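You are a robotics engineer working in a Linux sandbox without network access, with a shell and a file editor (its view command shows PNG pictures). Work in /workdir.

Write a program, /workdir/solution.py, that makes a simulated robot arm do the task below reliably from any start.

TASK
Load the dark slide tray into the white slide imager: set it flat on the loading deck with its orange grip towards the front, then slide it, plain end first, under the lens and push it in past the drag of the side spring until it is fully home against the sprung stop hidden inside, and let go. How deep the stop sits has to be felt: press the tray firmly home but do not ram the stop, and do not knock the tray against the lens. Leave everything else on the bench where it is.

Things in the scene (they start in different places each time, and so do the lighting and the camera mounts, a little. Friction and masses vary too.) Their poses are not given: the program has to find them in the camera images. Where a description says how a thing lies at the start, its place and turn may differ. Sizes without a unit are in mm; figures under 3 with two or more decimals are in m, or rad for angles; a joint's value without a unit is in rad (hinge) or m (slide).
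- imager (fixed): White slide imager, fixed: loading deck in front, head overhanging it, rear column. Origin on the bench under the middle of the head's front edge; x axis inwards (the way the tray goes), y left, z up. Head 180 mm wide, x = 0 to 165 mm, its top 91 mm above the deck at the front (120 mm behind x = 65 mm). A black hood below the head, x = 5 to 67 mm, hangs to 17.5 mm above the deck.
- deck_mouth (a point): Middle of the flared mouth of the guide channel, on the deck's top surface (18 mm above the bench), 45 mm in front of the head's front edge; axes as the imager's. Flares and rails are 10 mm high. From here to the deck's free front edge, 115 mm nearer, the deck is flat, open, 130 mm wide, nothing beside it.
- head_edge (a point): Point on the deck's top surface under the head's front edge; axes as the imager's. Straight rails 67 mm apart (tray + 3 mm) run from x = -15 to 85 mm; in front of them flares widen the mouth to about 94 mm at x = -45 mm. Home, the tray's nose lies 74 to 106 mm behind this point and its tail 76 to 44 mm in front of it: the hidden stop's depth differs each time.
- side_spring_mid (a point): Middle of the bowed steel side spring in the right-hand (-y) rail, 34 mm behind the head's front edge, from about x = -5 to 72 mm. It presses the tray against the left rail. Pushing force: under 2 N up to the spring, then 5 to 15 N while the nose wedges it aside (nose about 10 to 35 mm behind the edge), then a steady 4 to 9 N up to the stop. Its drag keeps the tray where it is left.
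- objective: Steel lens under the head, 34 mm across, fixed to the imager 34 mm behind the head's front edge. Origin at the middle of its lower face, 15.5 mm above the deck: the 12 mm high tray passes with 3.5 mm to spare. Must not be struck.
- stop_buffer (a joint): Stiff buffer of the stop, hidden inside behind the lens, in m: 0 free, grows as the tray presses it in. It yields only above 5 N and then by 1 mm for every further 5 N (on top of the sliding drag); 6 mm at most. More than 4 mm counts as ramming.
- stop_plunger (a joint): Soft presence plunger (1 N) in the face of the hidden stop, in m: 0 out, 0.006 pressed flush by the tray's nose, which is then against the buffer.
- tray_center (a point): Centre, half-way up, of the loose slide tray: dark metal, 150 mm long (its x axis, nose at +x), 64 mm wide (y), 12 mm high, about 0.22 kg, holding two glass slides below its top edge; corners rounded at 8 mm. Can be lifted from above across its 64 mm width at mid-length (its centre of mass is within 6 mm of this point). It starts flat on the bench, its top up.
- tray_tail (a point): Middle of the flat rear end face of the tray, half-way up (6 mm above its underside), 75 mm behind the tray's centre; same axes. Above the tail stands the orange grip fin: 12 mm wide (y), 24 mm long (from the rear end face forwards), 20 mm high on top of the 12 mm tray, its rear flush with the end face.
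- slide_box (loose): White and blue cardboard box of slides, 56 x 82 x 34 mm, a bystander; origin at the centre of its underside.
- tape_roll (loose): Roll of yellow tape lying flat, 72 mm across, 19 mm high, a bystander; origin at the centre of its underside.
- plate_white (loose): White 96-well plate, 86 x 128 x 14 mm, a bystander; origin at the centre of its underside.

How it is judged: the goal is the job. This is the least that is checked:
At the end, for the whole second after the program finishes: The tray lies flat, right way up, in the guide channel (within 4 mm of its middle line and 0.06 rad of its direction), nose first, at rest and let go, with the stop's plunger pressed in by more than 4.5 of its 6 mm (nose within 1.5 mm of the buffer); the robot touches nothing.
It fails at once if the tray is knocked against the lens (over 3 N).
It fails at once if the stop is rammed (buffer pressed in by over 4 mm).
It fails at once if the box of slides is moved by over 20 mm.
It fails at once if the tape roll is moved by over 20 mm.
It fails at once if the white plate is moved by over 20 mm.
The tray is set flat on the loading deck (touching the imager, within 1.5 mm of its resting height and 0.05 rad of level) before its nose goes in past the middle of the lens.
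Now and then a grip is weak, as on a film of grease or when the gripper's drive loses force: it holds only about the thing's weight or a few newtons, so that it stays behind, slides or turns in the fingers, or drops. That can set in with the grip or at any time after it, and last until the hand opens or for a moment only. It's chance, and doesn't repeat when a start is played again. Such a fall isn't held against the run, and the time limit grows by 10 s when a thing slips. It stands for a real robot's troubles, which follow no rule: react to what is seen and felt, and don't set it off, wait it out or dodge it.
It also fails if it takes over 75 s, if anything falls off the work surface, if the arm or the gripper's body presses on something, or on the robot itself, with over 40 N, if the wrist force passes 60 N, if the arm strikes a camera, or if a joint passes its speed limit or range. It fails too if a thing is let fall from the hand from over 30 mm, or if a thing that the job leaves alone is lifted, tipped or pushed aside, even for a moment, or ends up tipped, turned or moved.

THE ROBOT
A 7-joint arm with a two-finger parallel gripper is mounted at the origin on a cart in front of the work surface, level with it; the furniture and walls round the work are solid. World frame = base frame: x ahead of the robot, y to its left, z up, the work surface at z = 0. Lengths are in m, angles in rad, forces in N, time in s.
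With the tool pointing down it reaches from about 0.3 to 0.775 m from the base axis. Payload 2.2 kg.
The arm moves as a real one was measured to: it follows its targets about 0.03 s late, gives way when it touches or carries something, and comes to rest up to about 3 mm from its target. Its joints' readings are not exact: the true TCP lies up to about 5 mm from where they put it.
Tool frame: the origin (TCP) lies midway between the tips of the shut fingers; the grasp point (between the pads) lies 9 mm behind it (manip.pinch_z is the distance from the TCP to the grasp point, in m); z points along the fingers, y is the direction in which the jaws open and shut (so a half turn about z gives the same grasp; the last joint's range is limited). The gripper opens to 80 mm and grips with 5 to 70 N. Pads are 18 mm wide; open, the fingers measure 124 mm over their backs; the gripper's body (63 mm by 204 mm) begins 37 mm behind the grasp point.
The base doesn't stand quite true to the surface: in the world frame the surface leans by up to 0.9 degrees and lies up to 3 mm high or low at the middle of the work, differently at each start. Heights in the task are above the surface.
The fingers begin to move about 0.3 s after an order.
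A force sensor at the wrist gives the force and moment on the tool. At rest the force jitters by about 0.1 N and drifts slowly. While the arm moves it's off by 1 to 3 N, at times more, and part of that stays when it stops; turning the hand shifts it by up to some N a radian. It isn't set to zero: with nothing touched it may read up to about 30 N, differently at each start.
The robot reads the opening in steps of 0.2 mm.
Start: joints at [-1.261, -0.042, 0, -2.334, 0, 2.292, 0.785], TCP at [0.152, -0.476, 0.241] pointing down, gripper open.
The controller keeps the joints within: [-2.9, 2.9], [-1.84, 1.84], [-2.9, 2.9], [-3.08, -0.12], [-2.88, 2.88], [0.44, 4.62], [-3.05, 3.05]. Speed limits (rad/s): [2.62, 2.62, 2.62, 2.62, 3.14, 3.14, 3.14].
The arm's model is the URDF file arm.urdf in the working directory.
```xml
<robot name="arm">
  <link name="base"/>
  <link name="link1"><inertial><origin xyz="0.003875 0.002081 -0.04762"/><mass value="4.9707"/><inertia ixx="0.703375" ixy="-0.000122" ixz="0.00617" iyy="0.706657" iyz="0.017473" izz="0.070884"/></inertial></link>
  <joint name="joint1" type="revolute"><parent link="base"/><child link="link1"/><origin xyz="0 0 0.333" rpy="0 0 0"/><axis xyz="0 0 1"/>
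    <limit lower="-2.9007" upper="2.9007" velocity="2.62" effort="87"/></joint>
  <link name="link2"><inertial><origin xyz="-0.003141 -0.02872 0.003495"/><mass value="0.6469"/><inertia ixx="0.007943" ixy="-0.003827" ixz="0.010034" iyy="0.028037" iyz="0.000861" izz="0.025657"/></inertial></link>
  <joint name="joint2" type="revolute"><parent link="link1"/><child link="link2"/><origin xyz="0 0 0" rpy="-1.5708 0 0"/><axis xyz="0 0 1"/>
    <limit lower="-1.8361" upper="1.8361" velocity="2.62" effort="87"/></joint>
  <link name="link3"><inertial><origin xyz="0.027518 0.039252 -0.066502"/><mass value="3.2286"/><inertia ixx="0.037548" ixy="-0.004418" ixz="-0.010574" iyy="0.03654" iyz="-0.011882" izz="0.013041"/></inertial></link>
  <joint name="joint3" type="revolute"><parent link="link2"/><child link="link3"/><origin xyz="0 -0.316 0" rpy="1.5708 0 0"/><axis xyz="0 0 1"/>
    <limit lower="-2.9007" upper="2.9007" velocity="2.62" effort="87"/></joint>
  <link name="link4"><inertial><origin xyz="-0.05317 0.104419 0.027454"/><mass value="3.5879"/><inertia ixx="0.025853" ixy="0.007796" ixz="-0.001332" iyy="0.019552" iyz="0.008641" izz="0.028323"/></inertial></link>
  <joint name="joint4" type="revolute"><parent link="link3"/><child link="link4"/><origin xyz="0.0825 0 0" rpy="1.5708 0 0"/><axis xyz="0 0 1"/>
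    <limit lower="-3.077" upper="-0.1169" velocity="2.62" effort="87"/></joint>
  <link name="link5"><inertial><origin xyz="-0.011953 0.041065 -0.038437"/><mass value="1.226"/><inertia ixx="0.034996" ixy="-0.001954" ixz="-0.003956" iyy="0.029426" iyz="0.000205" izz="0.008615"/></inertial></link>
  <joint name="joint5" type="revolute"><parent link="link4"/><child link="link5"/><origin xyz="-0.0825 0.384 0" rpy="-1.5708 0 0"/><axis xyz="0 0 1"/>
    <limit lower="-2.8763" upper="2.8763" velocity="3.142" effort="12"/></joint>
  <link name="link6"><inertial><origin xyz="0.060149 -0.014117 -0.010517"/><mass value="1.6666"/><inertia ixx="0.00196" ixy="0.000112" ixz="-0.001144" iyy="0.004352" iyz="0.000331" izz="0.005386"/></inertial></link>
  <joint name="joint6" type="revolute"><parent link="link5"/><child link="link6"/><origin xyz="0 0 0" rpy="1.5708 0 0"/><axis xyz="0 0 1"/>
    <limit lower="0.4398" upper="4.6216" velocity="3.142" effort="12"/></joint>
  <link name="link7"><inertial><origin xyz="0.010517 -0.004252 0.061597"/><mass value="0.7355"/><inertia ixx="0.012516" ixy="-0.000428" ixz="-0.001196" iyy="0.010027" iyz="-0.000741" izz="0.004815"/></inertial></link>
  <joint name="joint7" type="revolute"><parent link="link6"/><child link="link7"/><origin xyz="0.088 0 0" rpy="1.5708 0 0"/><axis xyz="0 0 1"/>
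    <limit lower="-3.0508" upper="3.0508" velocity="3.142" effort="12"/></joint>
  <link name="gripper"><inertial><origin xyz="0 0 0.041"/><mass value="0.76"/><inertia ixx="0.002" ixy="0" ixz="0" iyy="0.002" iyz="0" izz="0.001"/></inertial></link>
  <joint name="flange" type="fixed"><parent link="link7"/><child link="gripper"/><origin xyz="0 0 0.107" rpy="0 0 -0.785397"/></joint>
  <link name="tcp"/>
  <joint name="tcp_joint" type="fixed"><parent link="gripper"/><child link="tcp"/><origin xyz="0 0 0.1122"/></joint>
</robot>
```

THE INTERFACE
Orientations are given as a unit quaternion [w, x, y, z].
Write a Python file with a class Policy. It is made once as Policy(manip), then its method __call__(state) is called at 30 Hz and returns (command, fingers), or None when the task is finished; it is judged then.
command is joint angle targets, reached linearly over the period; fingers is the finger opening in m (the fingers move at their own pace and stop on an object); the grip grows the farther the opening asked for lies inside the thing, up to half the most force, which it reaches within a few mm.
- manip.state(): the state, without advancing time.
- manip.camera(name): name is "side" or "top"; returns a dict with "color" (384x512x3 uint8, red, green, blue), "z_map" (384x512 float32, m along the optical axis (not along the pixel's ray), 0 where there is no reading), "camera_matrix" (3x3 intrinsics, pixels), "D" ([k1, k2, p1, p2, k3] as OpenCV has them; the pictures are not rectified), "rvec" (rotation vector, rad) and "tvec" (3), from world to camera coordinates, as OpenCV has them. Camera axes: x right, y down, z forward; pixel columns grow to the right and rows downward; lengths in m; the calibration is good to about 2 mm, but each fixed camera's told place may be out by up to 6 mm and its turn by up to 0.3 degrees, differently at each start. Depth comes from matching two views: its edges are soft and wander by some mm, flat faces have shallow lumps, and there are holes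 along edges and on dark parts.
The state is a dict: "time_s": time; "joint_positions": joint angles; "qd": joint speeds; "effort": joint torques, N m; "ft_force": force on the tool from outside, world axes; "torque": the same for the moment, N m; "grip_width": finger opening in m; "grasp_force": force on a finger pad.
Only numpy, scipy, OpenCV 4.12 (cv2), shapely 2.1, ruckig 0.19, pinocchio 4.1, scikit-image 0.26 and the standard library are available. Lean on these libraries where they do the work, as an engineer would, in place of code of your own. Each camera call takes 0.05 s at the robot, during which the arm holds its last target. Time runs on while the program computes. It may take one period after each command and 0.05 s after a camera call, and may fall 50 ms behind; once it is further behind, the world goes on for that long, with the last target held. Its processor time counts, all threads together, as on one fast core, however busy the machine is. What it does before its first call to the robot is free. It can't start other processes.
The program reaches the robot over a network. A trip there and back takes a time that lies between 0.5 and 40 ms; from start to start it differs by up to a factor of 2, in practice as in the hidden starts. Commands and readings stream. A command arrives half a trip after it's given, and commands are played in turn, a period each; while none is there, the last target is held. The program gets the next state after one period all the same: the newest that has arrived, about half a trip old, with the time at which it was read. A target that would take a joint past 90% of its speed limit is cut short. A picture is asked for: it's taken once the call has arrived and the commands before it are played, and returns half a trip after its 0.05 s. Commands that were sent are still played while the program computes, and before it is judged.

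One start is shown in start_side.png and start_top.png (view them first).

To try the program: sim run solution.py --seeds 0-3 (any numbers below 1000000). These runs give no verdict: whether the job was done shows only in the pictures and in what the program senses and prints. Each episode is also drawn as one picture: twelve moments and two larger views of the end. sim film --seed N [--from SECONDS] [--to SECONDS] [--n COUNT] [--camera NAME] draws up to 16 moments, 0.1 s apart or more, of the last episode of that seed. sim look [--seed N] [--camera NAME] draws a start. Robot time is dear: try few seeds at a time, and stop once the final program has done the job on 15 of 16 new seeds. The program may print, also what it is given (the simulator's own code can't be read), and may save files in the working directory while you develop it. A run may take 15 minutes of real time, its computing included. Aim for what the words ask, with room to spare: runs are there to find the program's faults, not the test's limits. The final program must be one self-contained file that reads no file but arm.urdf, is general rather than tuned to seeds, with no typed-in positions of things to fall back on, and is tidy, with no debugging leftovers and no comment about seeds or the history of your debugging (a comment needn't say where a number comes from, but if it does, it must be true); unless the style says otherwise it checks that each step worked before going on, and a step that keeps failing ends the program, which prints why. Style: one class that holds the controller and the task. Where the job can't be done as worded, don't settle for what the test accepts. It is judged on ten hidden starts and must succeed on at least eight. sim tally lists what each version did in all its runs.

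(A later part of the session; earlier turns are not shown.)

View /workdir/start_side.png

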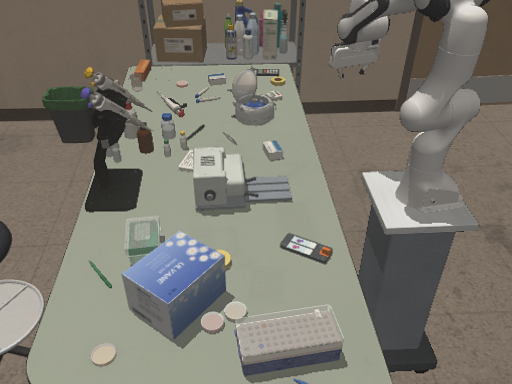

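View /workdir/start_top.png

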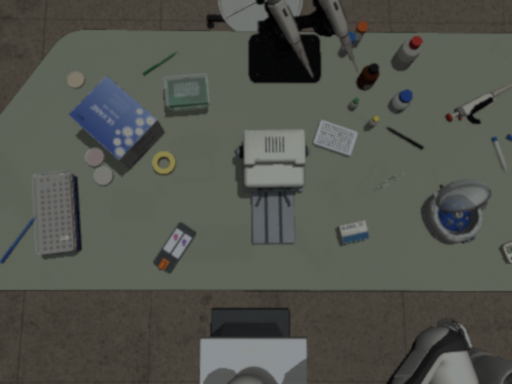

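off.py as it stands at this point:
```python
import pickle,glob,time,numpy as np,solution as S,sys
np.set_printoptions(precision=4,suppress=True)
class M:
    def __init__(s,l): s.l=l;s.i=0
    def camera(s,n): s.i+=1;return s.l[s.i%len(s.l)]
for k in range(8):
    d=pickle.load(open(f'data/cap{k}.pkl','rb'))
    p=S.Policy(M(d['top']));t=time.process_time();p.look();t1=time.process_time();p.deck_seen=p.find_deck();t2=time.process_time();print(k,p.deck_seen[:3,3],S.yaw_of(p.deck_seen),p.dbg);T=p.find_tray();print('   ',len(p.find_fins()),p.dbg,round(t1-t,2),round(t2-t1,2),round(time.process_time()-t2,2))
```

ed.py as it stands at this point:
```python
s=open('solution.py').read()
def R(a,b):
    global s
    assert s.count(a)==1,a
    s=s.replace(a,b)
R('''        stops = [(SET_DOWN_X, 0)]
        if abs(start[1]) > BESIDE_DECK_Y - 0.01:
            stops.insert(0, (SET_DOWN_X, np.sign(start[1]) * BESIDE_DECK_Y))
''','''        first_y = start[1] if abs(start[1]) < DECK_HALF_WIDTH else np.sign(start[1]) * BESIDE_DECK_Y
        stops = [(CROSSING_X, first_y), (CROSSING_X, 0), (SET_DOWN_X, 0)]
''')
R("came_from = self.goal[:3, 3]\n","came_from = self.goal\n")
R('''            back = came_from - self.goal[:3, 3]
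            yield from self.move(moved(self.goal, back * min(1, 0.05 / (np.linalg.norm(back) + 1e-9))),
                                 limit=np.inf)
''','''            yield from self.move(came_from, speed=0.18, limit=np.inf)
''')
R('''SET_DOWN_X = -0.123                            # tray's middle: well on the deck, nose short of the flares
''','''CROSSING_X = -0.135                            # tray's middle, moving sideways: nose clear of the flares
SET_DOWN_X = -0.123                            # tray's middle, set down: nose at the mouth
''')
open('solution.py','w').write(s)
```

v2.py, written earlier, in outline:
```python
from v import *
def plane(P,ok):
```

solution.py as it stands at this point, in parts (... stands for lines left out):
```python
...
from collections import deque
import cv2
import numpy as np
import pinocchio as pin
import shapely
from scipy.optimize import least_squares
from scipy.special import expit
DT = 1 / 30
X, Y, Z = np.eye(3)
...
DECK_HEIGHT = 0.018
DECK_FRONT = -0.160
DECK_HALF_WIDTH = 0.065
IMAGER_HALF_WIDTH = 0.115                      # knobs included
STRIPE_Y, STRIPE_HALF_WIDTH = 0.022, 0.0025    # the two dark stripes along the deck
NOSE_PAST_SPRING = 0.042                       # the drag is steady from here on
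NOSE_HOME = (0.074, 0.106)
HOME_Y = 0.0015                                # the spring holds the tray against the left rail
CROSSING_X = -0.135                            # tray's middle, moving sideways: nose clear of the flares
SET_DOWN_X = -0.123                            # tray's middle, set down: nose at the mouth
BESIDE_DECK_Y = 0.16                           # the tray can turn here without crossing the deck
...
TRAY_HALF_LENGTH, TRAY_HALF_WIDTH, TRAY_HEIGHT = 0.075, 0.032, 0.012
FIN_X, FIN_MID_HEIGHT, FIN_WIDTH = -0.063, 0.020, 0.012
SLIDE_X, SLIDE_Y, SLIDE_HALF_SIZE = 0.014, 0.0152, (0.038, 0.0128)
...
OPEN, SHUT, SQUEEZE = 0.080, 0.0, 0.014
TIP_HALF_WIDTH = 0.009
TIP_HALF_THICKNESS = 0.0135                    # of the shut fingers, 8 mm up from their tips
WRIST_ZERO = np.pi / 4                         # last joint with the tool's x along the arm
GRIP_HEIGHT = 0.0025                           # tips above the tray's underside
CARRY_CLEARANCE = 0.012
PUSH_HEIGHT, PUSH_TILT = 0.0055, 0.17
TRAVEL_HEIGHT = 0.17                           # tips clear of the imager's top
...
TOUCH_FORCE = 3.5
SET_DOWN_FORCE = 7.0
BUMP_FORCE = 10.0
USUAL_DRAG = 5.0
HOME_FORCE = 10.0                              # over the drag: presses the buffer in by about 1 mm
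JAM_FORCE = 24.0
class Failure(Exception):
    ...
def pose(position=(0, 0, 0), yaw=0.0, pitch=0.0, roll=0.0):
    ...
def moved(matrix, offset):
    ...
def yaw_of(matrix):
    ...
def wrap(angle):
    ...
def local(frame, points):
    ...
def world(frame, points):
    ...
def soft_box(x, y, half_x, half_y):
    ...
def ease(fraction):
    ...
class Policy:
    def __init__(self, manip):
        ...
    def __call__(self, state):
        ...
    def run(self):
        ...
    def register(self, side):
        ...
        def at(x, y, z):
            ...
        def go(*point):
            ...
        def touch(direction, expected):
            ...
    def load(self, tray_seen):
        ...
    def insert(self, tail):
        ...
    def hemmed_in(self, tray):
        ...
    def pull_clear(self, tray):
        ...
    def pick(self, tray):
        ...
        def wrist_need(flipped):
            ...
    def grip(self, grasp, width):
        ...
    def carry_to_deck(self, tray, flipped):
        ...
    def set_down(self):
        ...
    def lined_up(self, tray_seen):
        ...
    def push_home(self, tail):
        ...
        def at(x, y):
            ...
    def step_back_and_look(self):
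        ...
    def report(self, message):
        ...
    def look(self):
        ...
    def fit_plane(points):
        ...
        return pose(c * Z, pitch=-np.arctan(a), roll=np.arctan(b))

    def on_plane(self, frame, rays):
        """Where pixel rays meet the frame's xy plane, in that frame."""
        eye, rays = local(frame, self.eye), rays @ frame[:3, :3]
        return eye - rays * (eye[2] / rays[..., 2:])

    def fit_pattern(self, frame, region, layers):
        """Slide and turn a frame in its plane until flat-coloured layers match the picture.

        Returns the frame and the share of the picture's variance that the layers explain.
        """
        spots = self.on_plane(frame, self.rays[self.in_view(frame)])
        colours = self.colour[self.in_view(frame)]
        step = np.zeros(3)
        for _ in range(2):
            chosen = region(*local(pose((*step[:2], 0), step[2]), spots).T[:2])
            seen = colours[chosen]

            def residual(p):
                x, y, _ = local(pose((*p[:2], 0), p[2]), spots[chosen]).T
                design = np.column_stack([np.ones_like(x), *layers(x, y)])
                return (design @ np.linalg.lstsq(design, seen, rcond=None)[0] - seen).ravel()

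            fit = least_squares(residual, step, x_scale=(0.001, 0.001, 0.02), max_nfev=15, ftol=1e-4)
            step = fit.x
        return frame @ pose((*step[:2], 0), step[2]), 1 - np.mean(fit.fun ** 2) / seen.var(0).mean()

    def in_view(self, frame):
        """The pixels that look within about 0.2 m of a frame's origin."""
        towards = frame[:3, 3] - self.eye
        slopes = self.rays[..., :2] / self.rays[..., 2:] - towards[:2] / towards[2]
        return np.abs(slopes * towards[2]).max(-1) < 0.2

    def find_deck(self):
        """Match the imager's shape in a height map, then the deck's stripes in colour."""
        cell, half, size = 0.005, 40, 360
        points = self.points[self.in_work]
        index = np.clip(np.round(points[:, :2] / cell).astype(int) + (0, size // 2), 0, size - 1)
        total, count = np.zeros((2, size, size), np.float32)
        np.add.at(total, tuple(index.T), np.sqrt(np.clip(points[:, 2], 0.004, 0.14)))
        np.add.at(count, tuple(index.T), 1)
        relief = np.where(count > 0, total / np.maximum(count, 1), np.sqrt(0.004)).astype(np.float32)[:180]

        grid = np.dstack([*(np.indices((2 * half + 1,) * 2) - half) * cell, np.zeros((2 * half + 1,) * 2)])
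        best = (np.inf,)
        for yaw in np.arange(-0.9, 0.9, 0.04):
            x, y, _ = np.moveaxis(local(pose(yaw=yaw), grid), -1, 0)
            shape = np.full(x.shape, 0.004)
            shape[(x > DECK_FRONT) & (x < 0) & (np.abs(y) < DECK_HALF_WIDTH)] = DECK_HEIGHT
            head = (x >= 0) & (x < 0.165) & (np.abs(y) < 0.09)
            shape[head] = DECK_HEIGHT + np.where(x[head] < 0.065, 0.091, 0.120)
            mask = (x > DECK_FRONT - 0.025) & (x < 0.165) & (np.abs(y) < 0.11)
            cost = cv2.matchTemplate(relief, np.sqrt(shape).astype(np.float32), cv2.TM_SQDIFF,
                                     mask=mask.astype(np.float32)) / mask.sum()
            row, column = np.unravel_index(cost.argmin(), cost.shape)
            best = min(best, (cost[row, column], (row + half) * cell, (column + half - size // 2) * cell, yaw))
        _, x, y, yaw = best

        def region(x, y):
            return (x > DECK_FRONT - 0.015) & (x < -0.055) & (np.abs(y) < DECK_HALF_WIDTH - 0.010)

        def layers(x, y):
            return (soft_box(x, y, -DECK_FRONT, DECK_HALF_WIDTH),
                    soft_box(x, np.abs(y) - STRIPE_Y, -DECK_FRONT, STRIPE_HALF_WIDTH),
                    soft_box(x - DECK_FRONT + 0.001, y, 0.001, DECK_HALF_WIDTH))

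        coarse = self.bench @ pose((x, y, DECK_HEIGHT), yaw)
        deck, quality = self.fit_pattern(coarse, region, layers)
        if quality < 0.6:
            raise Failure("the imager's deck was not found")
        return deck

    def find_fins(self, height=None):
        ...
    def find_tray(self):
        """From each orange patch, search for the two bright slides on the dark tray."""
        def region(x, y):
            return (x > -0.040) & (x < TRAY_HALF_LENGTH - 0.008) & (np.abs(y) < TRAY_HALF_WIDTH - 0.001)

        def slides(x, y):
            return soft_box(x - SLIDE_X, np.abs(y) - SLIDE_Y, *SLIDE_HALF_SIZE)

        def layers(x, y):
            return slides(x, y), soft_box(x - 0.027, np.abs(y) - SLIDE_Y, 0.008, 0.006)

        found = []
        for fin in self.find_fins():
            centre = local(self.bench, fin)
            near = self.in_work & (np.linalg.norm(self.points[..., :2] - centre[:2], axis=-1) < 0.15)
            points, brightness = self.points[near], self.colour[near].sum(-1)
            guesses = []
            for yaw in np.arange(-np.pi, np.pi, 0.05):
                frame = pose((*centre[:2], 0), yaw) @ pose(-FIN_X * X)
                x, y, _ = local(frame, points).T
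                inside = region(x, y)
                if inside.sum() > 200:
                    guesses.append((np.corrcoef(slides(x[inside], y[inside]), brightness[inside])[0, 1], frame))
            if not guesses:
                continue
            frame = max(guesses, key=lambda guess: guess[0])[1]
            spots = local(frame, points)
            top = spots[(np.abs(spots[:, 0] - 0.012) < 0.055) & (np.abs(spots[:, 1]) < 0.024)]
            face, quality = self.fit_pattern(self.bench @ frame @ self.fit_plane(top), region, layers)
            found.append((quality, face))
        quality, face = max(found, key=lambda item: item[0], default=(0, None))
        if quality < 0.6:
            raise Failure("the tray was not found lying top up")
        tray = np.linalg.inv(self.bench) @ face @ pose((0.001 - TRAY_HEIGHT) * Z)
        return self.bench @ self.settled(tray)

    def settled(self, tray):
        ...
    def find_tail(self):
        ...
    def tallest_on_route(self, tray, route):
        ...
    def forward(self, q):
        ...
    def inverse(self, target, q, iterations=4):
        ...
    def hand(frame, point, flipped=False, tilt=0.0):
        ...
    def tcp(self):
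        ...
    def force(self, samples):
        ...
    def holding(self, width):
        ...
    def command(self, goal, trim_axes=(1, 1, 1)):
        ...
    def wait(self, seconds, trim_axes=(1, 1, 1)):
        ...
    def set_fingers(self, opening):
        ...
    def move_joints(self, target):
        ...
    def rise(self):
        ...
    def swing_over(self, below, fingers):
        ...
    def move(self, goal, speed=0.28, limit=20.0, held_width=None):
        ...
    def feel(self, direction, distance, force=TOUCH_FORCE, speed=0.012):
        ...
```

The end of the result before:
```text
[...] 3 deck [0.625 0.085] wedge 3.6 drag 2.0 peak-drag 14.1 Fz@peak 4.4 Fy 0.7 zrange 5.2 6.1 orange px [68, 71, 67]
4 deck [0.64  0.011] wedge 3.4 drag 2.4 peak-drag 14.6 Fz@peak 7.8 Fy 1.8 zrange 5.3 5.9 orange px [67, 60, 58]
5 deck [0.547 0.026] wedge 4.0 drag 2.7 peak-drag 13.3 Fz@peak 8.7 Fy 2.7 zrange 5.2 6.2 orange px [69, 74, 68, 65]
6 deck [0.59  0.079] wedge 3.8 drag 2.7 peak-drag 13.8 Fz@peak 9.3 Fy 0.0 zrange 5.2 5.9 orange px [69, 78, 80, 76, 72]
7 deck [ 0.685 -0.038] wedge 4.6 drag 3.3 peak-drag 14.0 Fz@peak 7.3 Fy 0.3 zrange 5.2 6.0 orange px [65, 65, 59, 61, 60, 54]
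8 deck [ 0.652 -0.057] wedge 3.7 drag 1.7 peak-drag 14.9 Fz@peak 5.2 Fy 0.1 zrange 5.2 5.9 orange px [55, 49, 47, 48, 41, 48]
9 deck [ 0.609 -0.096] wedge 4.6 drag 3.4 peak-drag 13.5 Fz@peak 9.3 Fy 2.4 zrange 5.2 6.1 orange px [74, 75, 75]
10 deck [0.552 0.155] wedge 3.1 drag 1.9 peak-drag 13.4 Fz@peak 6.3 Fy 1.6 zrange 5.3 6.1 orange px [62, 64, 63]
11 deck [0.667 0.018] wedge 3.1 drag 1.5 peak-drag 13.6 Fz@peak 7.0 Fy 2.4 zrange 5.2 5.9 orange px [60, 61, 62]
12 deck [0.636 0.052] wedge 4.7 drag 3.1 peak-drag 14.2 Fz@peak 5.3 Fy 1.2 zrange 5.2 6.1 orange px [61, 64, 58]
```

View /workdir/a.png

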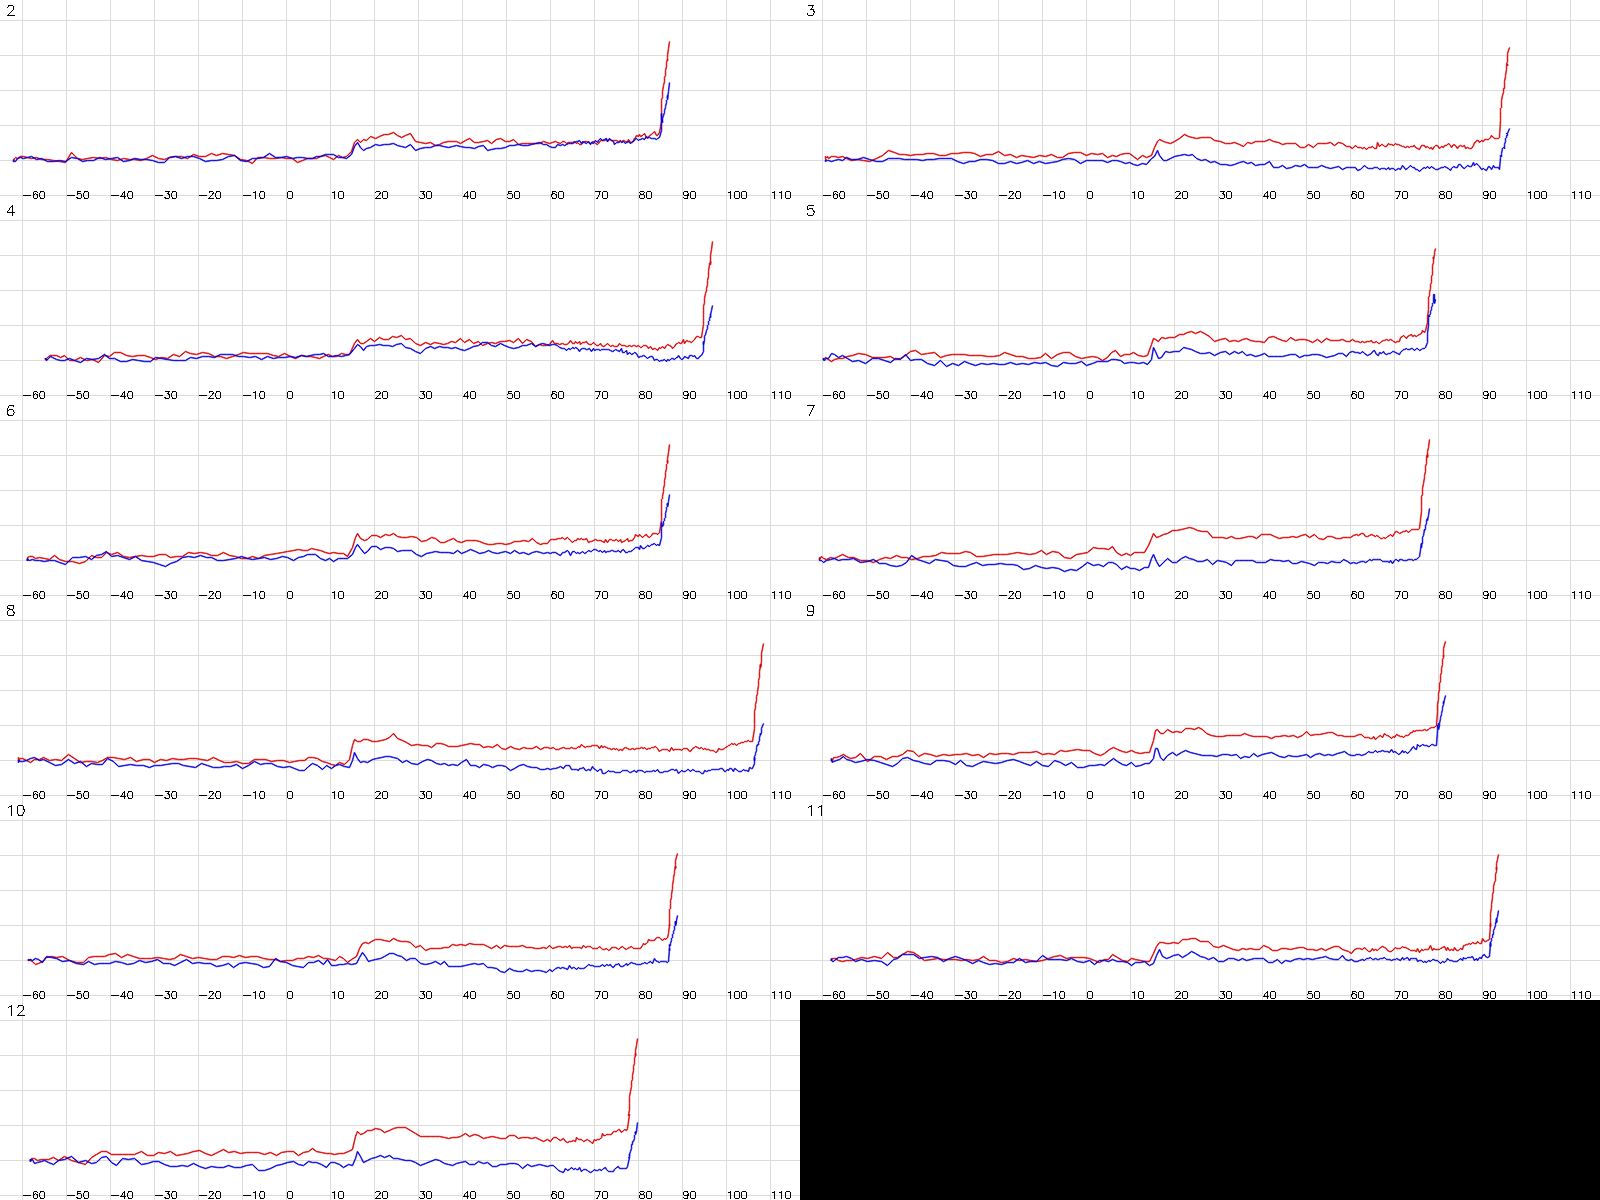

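```bash
cd /workdir; mkdir -p sv; cat > cap2.py <<'E'
import pickle,os
class Policy:
    def __init__(s,m): s.m=m
    def __call__(s,st):
        c=[s.m.camera('top') for _ in range(2)]
        pickle.dump(c,open('sv/%s.pkl'%abs(int(c[0]['tvec'].sum()*1e9)),'wb'));print(abs(int(c[0]['tvec'].sum()*1e9)))
E
sim run cap2.py --seeds 100-135 > sv.txt; cat > off.py <<'E'
import pickle,re,numpy as np,solution as S,shapely
from shapely import affinity as A
np.set_printoptions(precision=3,suppress=True)
class M:
    def __init__(s,l): s.l=l;s.i=0
    def camera(s,n): s.i+=1;return s.l[s.i%len(s.l)]
class P(S.Policy):
    def fit_pattern(s,*a):
        r=super().fit_pattern(*a);s.ql.append(round(float(r[1]),2));return r
for seed,f in re.findall(r'seed (\d+): ran.*?printed:\s+(\d+)',open('sv.txt').read(),re.S):
    p=P(M(pickle.load(open(f'sv/{f}.pkl','rb'))));p.ql=[];p.look();p.deck=p.deck_seen=p.find_deck();T=p.find_tray();r=np.linalg.inv(p.deck)@T
    body=A.translate(A.rotate(shapely.box(-.0315,-.102,.0315,.102),S.yaw_of(r),use_radians=True),*r[:2,3])
    print(seed,p.deck[:2,3],'%.2f'%S.yaw_of(p.deck),'tray',T[:2,3],r[:3,3],'%.2f'%S.yaw_of(r),p.ql,'gap %.0f'%(1e3*body.distance(shapely.box(0,-.09,.165,.09))),'tall %.3f'%p.tallest_on_route(T,[r[:2,3],(-.135,np.sign(r[1,3])*.16),(-.135,0)]),p.hemmed_in(T))
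E
OMP_NUM_THREADS=1 OPENBLAS_NUM_THREADS=1 python3 off.py
```

```text
100 [ 0.676 -0.025] -0.16 tray [0.62 0.25] [-0.099  0.262 -0.018] -1.29 [0.86, 0.96] gap 162 tall -0.018 False
101 [ 0.677 -0.022] 0.03 tray [0.392 0.206] [-0.279  0.237 -0.018] 2.29 [0.87, 0.96] gap 263 tall -0.018 False
102 [ 0.568 -0.037] -0.07 tray [ 0.542 -0.288] [-0.009 -0.252 -0.018] 0.16 [0.86, 0.95] gap 56 tall -0.018 False
103 [0.663 0.015] 0.13 tray [ 0.444 -0.295] [-0.258 -0.28  -0.018] -2.11 [0.89, 0.96] gap 264 tall -0.018 False
104 [0.646 0.068] -0.13 tray [0.452 0.342] [-0.229  0.246 -0.018] -2.47 [0.87, 0.95] gap 170 tall -0.018 False
105 [0.667 0.091] -0.01 tray [ 0.444 -0.228] [-0.222 -0.32  -0.018] -0.52 [0.87, 0.96] gap 213 tall -0.018 False
Traceback (most recent call last):
  File "/workdir/off.py", line 11, in <module>
    p=P(M(pickle.load(open(f'sv/{f}.pkl','rb'))));p.ql=[];p.look();p.deck=p.deck_seen=p.find_deck();T=p.find_tray();r=np.linalg.inv(p.deck)@T
                                                                                      ~~~~~~~~~~~^^
  File "/workdir/solution.py", line 438, in find_deck
    raise Failure("the imager's deck was not found")
solution.Failure: the imager's deck was not found
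```

```bash
cd /workdir; python3 - <<'E'
s=open('off.py').read()
s=s.replace("p.deck=p.deck_seen=p.find_deck();T=p.find_tray();","\n    try: p.deck=p.deck_seen=p.find_deck();T=p.find_tray()\n    except S.Failure as e: print(seed,e,p.ql,p.fr);import cv2;cv2.imwrite(f'f{seed}.png',cv2.resize(p.colour[...,::-1].astype(np.uint8),None,fx=2.5,fy=2.5));continue\n    ")
s=s.replace("return r\n","s.fr=(a[0][:3,3],r[0][:3,3],S.yaw_of(r[0]));return r\n")
open('off.py','w').write(s)
E
OMP_NUM_THREADS=1 OPENBLAS_NUM_THREADS=1 python3 off.py
```

View /workdir/f106.png

```text
100 [ 0.676 -0.025] -0.16 tray [0.62 0.25] [-0.099  0.262 -0.018] -1.29 [0.86, 0.96] gap 162 tall -0.018 False
101 [ 0.677 -0.022] 0.03 tray [0.392 0.206] [-0.279  0.237 -0.018] 2.29 [0.87, 0.96] gap 263 tall -0.018 False
102 [ 0.568 -0.037] -0.07 tray [ 0.542 -0.288] [-0.009 -0.252 -0.018] 0.16 [0.86, 0.95] gap 56 tall -0.018 False
103 [0.663 0.015] 0.13 tray [ 0.444 -0.295] [-0.258 -0.28  -0.018] -2.11 [0.89, 0.96] gap 264 tall -0.018 False
104 [0.646 0.068] -0.13 tray [0.452 0.342] [-0.229  0.246 -0.018] -2.47 [0.87, 0.95] gap 170 tall -0.018 False
105 [0.667 0.091] -0.01 tray [ 0.444 -0.228] [-0.222 -0.32  -0.018] -0.52 [0.87, 0.96] gap 213 tall -0.018 False
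106 the imager's deck was not found [0.46] (array([ 0.6  , -0.165,  0.014]), array([ 0.604, -0.168,  0.014]), np.float64(-0.008838300183633803))
107 [ 0.597 -0.057] 0.08 tray [0.526 0.357] [-0.036  0.418 -0.018] 2.14 [0.88, 0.96] gap 268 tall -0.018 False
108 [ 0.619 -0.057] -0.05 tray [ 0.466 -0.223] [-0.144 -0.174 -0.018] 1.06 [0.88, 0.96] gap 112 tall -0.018 False
109 [ 0.635 -0.09 ] -0.06 tray [0.453 0.359] [-0.208  0.438 -0.018] 1.46 [0.88, 0.96] gap 324 tall -0.018 False
110 [0.587 0.079] 0.00 tray [0.541 0.257] [-0.045  0.178 -0.018] 0.44 [0.86, 0.95] gap 0 tall -0.018 False
111 the imager's deck was not found [0.58] (array([ 0.57 , -0.105,  0.019]), array([ 0.571, -0.104,  0.019]), np.float64(0.058761413235059484))
112 [0.552 0.037] -0.17 tray [ 0.425 -0.207] [-0.084 -0.263 -0.018] -1.40 [0.91, 0.96] gap 125 tall -0.018 False
113 [ 0.627 -0.119] 0.04 tray [ 0.408 -0.369] [-0.228 -0.242 -0.018] -0.20 [0.84, 0.96] gap 186 tall -0.018 False
114 [0.587 0.031] 0.07 tray [ 0.46  -0.296] [-0.15  -0.316 -0.018] 2.59 [0.87, 0.95] gap 169 tall -0.018 False
115 [ 0.573 -0.111] 0.11 tray [0.592 0.214] [ 0.055  0.321 -0.018] 1.78 [0.87, 0.96] gap 183 tall -0.018 False
116 [0.545 0.002] 0.16 tray [ 0.413 -0.199] [-0.162 -0.178 -0.018] -2.95 [0.85, 0.96] gap 144 tall -0.018 False
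117 the imager's deck was not found [0.48] (array([0.59 , 0.035, 0.022]), array([0.606, 0.034, 0.022]), np.float64(-0.05270126338228308))
118 [0.601 0.139] -0.10 tray [ 0.501 -0.228] [-0.061 -0.375 -0.018] -1.69 [0.88, 0.96] gap 259 tall -0.018 False
119 [0.662 0.028] -0.13 tray [0.519 0.181] [-0.161  0.134 -0.018] -2.86 [0.86, 0.97] gap 102 tall -0.018 False
120 [ 0.588 -0.138] 0.06 tray [0.469 0.197] [-0.1    0.341 -0.018] 2.29 [0.85, 0.97] gap 224 tall -0.018 False
121 [ 0.584 -0.076] 0.02 tray [0.599 0.288] [ 0.024  0.363 -0.018] 0.12 [0.92, 0.95] gap 168 tall -0.018 False
122 [ 0.654 -0.007] -0.11 tray [ 0.468 -0.191] [-0.165 -0.203 -0.018] -1.03 [0.87, 0.96] gap 98 tall -0.018 False
123 [ 0.58  -0.046] -0.11 tray [ 0.523 -0.245] [-0.034 -0.205 -0.018] -2.10 [0.79, 0.88] gap 85 tall -0.018 False
124 [ 0.66  -0.004] 0.09 tray [ 0.444 -0.312] [-0.242 -0.287 -0.018] -1.93 [0.83, 0.95] gap 245 tall -0.018 False
125 [ 0.652 -0.099] -0.12 tray [0.465 0.271] [-0.229  0.345 -0.018] -2.63 [0.87, 0.97] gap 237 tall -0.018 False
126 [ 0.626 -0.073] 0.17 tray [0.475 0.266] [-0.09   0.36  -0.018] 1.93 [0.87, 0.95] gap 253 tall -0.018 False
127 [ 0.573 -0.013] 0.15 tray [0.604 0.202] [ 0.062  0.208 -0.018] 2.23 [0.87, 0.96] gap 31 tall -0.018 False
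128 [0.585 0.017] -0.03 tray [ 0.508 -0.167] [-0.071 -0.187 -0.018] -1.22 [0.88, 0.94] gap 32 tall -0.018 False
129 [0.665 0.06 ] 0.14 tray [ 0.491 -0.353] [-0.231 -0.384 -0.018] -2.61 [0.87, 0.95] gap 318 tall -0.018 False
130 [ 0.595 -0.145] -0.03 tray [0.593 0.246] [-0.015  0.391 -0.018] -1.89 [0.86, 0.96] gap 239 tall -0.018 False
131 [0.572 0.102] -0.12 tray [0.545 0.339] [-0.056  0.232 -0.018] 2.49 [0.87, 0.97] gap 99 tall -0.018 False
132 the imager's deck was not found [0.28] (array([0.585, 0.13 , 0.026]), array([0.59 , 0.13 , 0.026]), np.float64(0.1502885724175788))
133 [ 0.648 -0.049] 0.03 tray [ 0.453 -0.31 ] [-0.202 -0.257 -0.018] 0.63 [0.79, 0.96] gap 230 tall -0.018 False
134 [ 0.618 -0.108] 0.10 tray [ 0.476 -0.372] [-0.167 -0.249 -0.018] -1.43 [0.88, 0.96] gap 134 tall -0.018 False
135 [0.663 0.053] 0.17 tray [ 0.546 -0.233] [-0.164 -0.262 -0.018] 0.89 [0.94, 0.93] gap 205 tall -0.018 False
```

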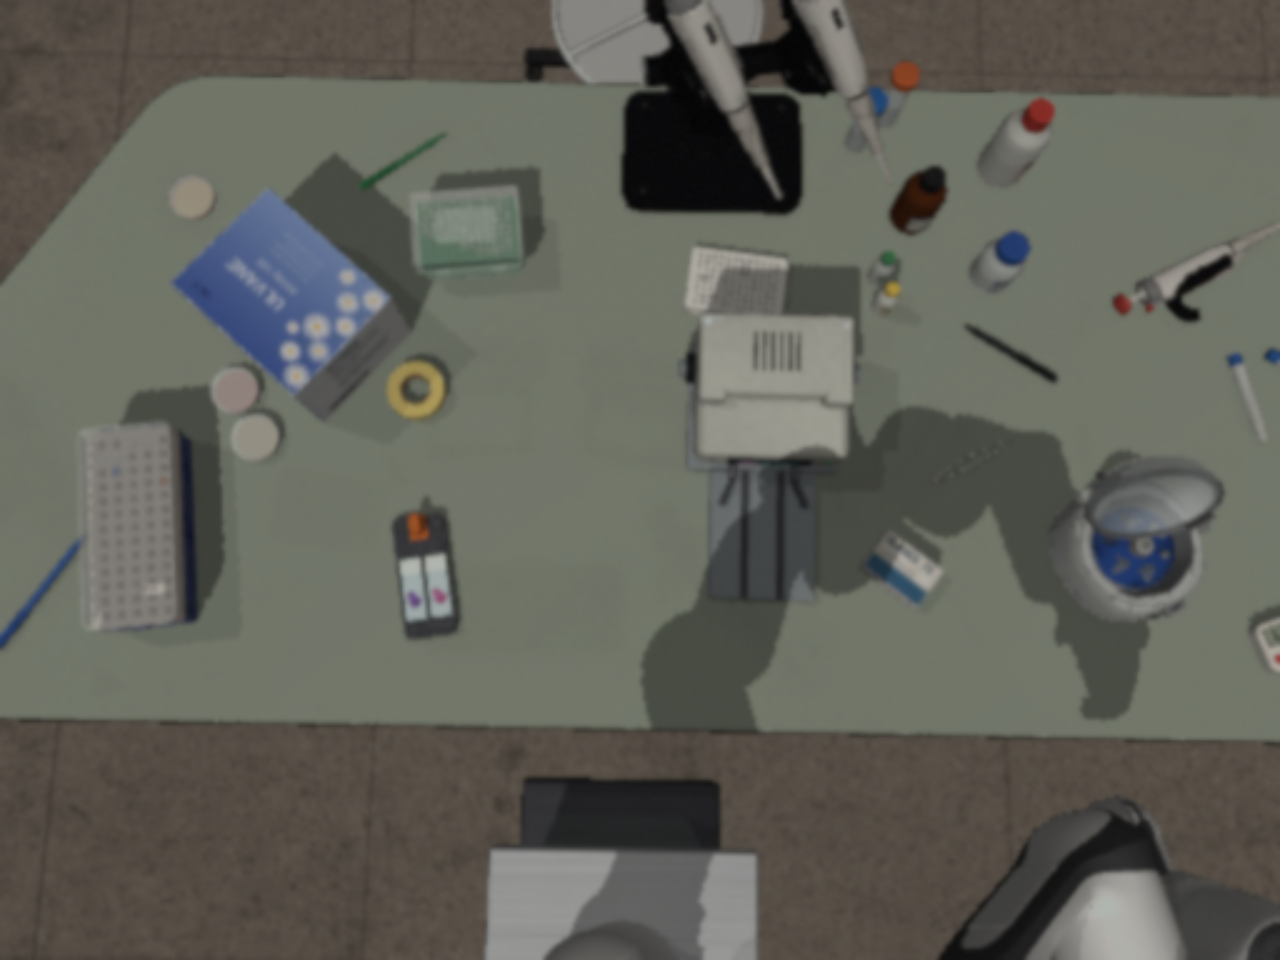

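```bash
cd /workdir; cp solution.py old.py; cat > ed.py <<'E'
s=open('solution.py').read()
def R(a,b):
    global s
    assert s.count(a)==1,a
    s=s.replace(a,b)
a=s.index('    def fit_pattern(');b=s.index('    def find_deck(')
s=s[:a]+'''    def fit_pattern(self, frame, region, layers):
        """Slide and turn a frame in its plane until flat-coloured layers match the picture.

        What is matched is the log colour ratio of nearby pixels, so a shadow only shows along
        its edge, where it is weighted down as an outlier. Returns the frame and the share of
        the weighted contrast that the layers explain.
        """
        spots = self.on_plane(frame, self.rays).reshape(-1, 3)
        shades = np.log(self.colour.reshape(-1, 3) + 4)
        width = self.colour.shape[1]
        near = np.flatnonzero(np.abs(spots[:-3 * width]).max(1) < 0.2)
        nearby = np.array([np.tile(near, 2), np.r_[near + 3, near + 3 * width]])

        def model(step, pairs):
            x, y, _ = np.moveaxis(local(pose((*step[:2], 0), step[2]), spots[pairs]), -1, 0)
            values = np.stack(layers(x, y), axis=-1)
            return values[1] - values[0], region(x, y).all(0)

        step, colours = np.zeros(3), None
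        for _ in range(4):
            design, inside = model(step, nearby)
            pairs = nearby[:, inside]
            contrast = shades[pairs[1]] - shades[pairs[0]]
            misfit = np.zeros_like(contrast) if colours is None else design[inside] @ colours - contrast
            weights = 1 / np.hypot(1, np.linalg.norm(misfit, axis=1, keepdims=True) / 0.12)
            contrast = weights * contrast

            def solve(step):
                design = weights * model(step, pairs)[0]
                colours = np.linalg.lstsq(design, contrast, rcond=None)[0]
                return (design @ colours - contrast).ravel(), colours

            step = least_squares(lambda s: solve(s)[0], step, x_scale=(0.001, 0.001, 0.02), ftol=1e-3).x
            residual, colours = solve(step)
        return frame @ pose((*step[:2], 0), step[2]), 1 - np.sum(residual ** 2) / np.sum(contrast ** 2)

'''+s[b:]
R("(x > DECK_FRONT - 0.015) & (x < -0.055)","(x > DECK_FRONT - 0.020) & (x < -0.055)")
R('''soft_box(x, np.abs(y) - STRIPE_Y, -DECK_FRONT, STRIPE_HALF_WIDTH),''','''soft_box(x, np.abs(y) - STRIPE_Y, -DECK_FRONT, STRIPE_HALF_WIDTH),''')
R("quality < 0.6:\n            raise Failure(\"the imager","quality < 0.4:\n            raise Failure(\"the imager")
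R("quality < 0.6:\n            raise Failure(\"the tray","quality < 0.5:\n            raise Failure(\"the tray")
open('solution.py','w').write(s)
E
python3 ed.py; cat > off2.py <<'E'
import pickle,re,numpy as np,solution as S,old,cv2,time
from v2 import ortho
np.set_printoptions(precision=1,suppress=True)
class M:
    def __init__(s,l): s.l=l;s.i=0
    def camera(s,n): s.i+=1;return s.l[s.i%len(s.l)]
class P(S.Policy):
    def fit_pattern(s,*a):
        r=super().fit_pattern(*a);s.ql.append(round(float(r[1]),2));s.co=a[0];return r
def view(c,F,x0,x1,w,rects):
    u,v=np.meshgrid(np.arange(x0,x1,.00075),np.arange(w,-w,-.00075));W=S.world(F,np.dstack([u,v,u*0]))
    px=cv2.projectPoints(W.reshape(-1,3),c['rvec'],c['tvec'],c['camera_matrix'],c['D'])[0].reshape(*u.shape,2).astype(np.float32)
    im=cv2.convertScaleAbs(cv2.remap(c['color'],px,None,cv2.INTER_CUBIC)[...,::-1],alpha=1.5)
    for (a,b,cc,d) in rects:
        for x in(a,b):
            for y in(cc,d): cv2.drawMarker(im,(round((x-x0)/.00075),round((w-y)/.00075)),(0,0,255),0,9)
    return im
ims=[]
for seed,f in re.findall(r'seed (\d+): ran.*?printed:\s+(\d+)',open('sv.txt').read(),re.S):
    c=pickle.load(open(f'sv/{f}.pkl','rb'));p=P(M(c));p.ql=[];p.look();t=time.process_time();p.deck_seen=D=p.find_deck();co=S.local(D,p.co[:3,3])[:2]*1e3;T=p.find_tray();t=time.process_time()-t
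    o=old.Policy(M(c));o.look();o.deck_seen=D
    try: D0=o.find_deck();dd=np.r_[S.local(D,S.world(D0,(-.16,0,0)))[:2]*1e3+(160,0),(S.yaw_of(D0)-S.yaw_of(D))*1e3]
    except old.Failure: dd=None
    T0=o.find_tray();print(seed,p.ql,'coarse',co,'vs old',dd,np.r_[S.local(T,T0[:3,3])[:2]*1e3,S.wrap(S.yaw_of(T0)-S.yaw_of(T))*1e3],'%.1f'%t)
    im=view(c[0],D,-.18,0,.075,[(-.16,-.045,-.065,.065),(-.16,-.07,-.022,.022)]);cv2.putText(im,seed,(2,12),0,.45,(0,0,255));ims.append(im)
cv2.imwrite('a.png',np.vstack([np.hstack(ims[i:i+6]) for i in range(0,36,6)]))
E
OMP_NUM_THREADS=1 OPENBLAS_NUM_THREADS=1 python3 off2.py
```

View /workdir/a.png

```text
100 [0.7, 0.94] coarse [-1.1 -6.9] vs old [  0.2 -11.3  -4.1] [ 0.1  0.1 -1.1] 2.7
101 [0.96, 0.95] coarse [-3.1 -3. ] vs old [-0.1  0.1 -1.5] [-0.1 -0.   0.7] 2.8
102 [0.96, 0.93] coarse [-3.1  1.6] vs old [ 0.  -0.1  2.3] [-0.4 -0.1  3.6] 2.7
103 [0.96, 0.95] coarse [-3.7  0.2] vs old [-0.2 -0.1  1.5] [-0.1  0.1 -0. ] 2.2
104 [0.95, 0.95] coarse [-6.2  1.2] vs old [-0.1  0.1 -2.2] [-0.4  0.   0.5] 2.9
105 [0.96, 0.94] coarse [-2.3 -1.1] vs old [ 0.1 -0.   0.6] [ 0.3 -0.  -4.9] 2.9
106 [0.95, 0.93] coarse [-6.4  3.5] vs old None [-0.3 -0.1  0.4] 2.6
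107 [0.96, 0.94] coarse [-1.5  2.6] vs old [ 0.  -0.   0.3] [ 0.1 -0.  -1.4] 2.7
108 [0.95, 0.94] coarse [-4.4  1.7] vs old [-0.5  0.1 -1.9] [-0.2 -0.   0.6] 2.7
109 [0.96, 0.91] coarse [-5.4 -0.4] vs old [-0.2  0.  -1.1] [-0.1  0.1 -3.3] 2.5
110 [0.96, 0.94] coarse [-2.   0.7] vs old [-0.3 -0.1  1.6] [-0.4  0.  -0.3] 2.7
111 [0.94, 0.94] coarse [-0.7  0.3] vs old None [-0.4 -0.1  0.5] 2.3
112 [0.95, 0.94] coarse [-3.3  2.1] vs old [-0.4  0.1 -1.1] [-0.1 -0.   1. ] 2.8
113 [0.95, 0.95] coarse [-1.6 -0.8] vs old [ 0.  -0.2  1.7] [-0.3  0.  -0.9] 2.7
114 [0.95, 0.95] coarse [-7.1  0. ] vs old [-0.1 -0.1  0.9] [-0.2  0.2 -7.1] 2.4
115 [0.95, 0.95] coarse [-3.3  1.7] vs old [-0.3 -0.1  1.4] [-0.1 -0.1 -0.9] 2.6
116 [0.93, 0.96] coarse [-4.6  3.6] vs old [-0.5 -0.1  1.7] [-0.4  0.  -0.5] 2.6
117 [0.91, 0.94] coarse [ 4.9 -0.5] vs old None [-0.5  0.   0.8] 2.5
118 [0.96, 0.95] coarse [-6.7 -0.2] vs old [-0.3  0.1 -2.2] [ 0.  0. -2.] 2.1
119 [0.94, 0.95] coarse [-1.4 -3.2] vs old [-0.1  0.1 -2.4] [-0.1  0.   0.4] 2.7
120 [0.95, 0.96] coarse [-3.4 -1.8] vs old [-0.3 -0.   1.2] [ 0.2 -0.1  2. ] 2.7
121 [0.94, 0.94] coarse [-4.4  0.9] vs old [-0.8 -0.   0.1] [-0.5 -0.   2.4] 2.9
122 [0.95, 0.95] coarse [-3.9  1.3] vs old [-0.1  0.1 -1.6] [-0.3 -0.   1.8] 2.4
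123 [0.94, 0.93] coarse [0.6 0.1] vs old [ 0.5  0.1 -2. ] [ 1.1  0.1 -6.1] 2.1
124 [0.94, 0.93] coarse [-5.4 -0. ] vs old [-0.1 -0.1  2.3] [-0.3  0.1 -4.6] 2.8
125 [0.46, 0.96] coarse [-2.3  9.9] vs old [ 0.1 12.  -2. ] [-0.1  0.  -2.1] 2.5
126 [0.95, 0.95] coarse [-5.7 -1. ] vs old [ 0.1 -0.   0.9] [-0.3 -0.  -3.3] 2.2
127 [0.94, 0.95] coarse [-3.1  3.5] vs old [-0.2 -0.2  3.3] [-0.1 -0.1 -0.6] 2.5
128 [0.97, 0.94] coarse [-5.2  2.7] vs old [-0.1 -0.  -0.6] [-0.6 -0.1  2.5] 2.9
129 [0.96, 0.95] coarse [0.2 0.1] vs old [ 0.1 -0.1  1. ] [-0.2  0.  -0.4] 2.7
130 [0.97, 0.95] coarse [-0.9 -0. ] vs old [-0.7  0.1  0.1] [ 0.2  0.1 -0.6] 2.5
131 [0.96, 0.95] coarse [-2.2  2.2] vs old [ 0.2  0.  -1.2] [ 0.  -0.   0.5] 3.3
132 [0.92, 0.96] coarse [-2.2  2.2] vs old None [-0.2 -0.1  3. ] 3.1
133 [0.95, 0.95] coarse [-4.  -1.1] vs old [-0.6 -0.1  1.5] [ 0.2 -0.   0.4] 2.6
134 [0.94, 0.94] coarse [-3.5  3. ] vs old [-0.5 -0.1  2.3] [-0.1 -0.1  0.7] 3.1
135 [0.94, 0.92] coarse [-2.7  2.3] vs old [-0.6  0.  -0.9] [-0.4  0.  -3.9] 1.8
```

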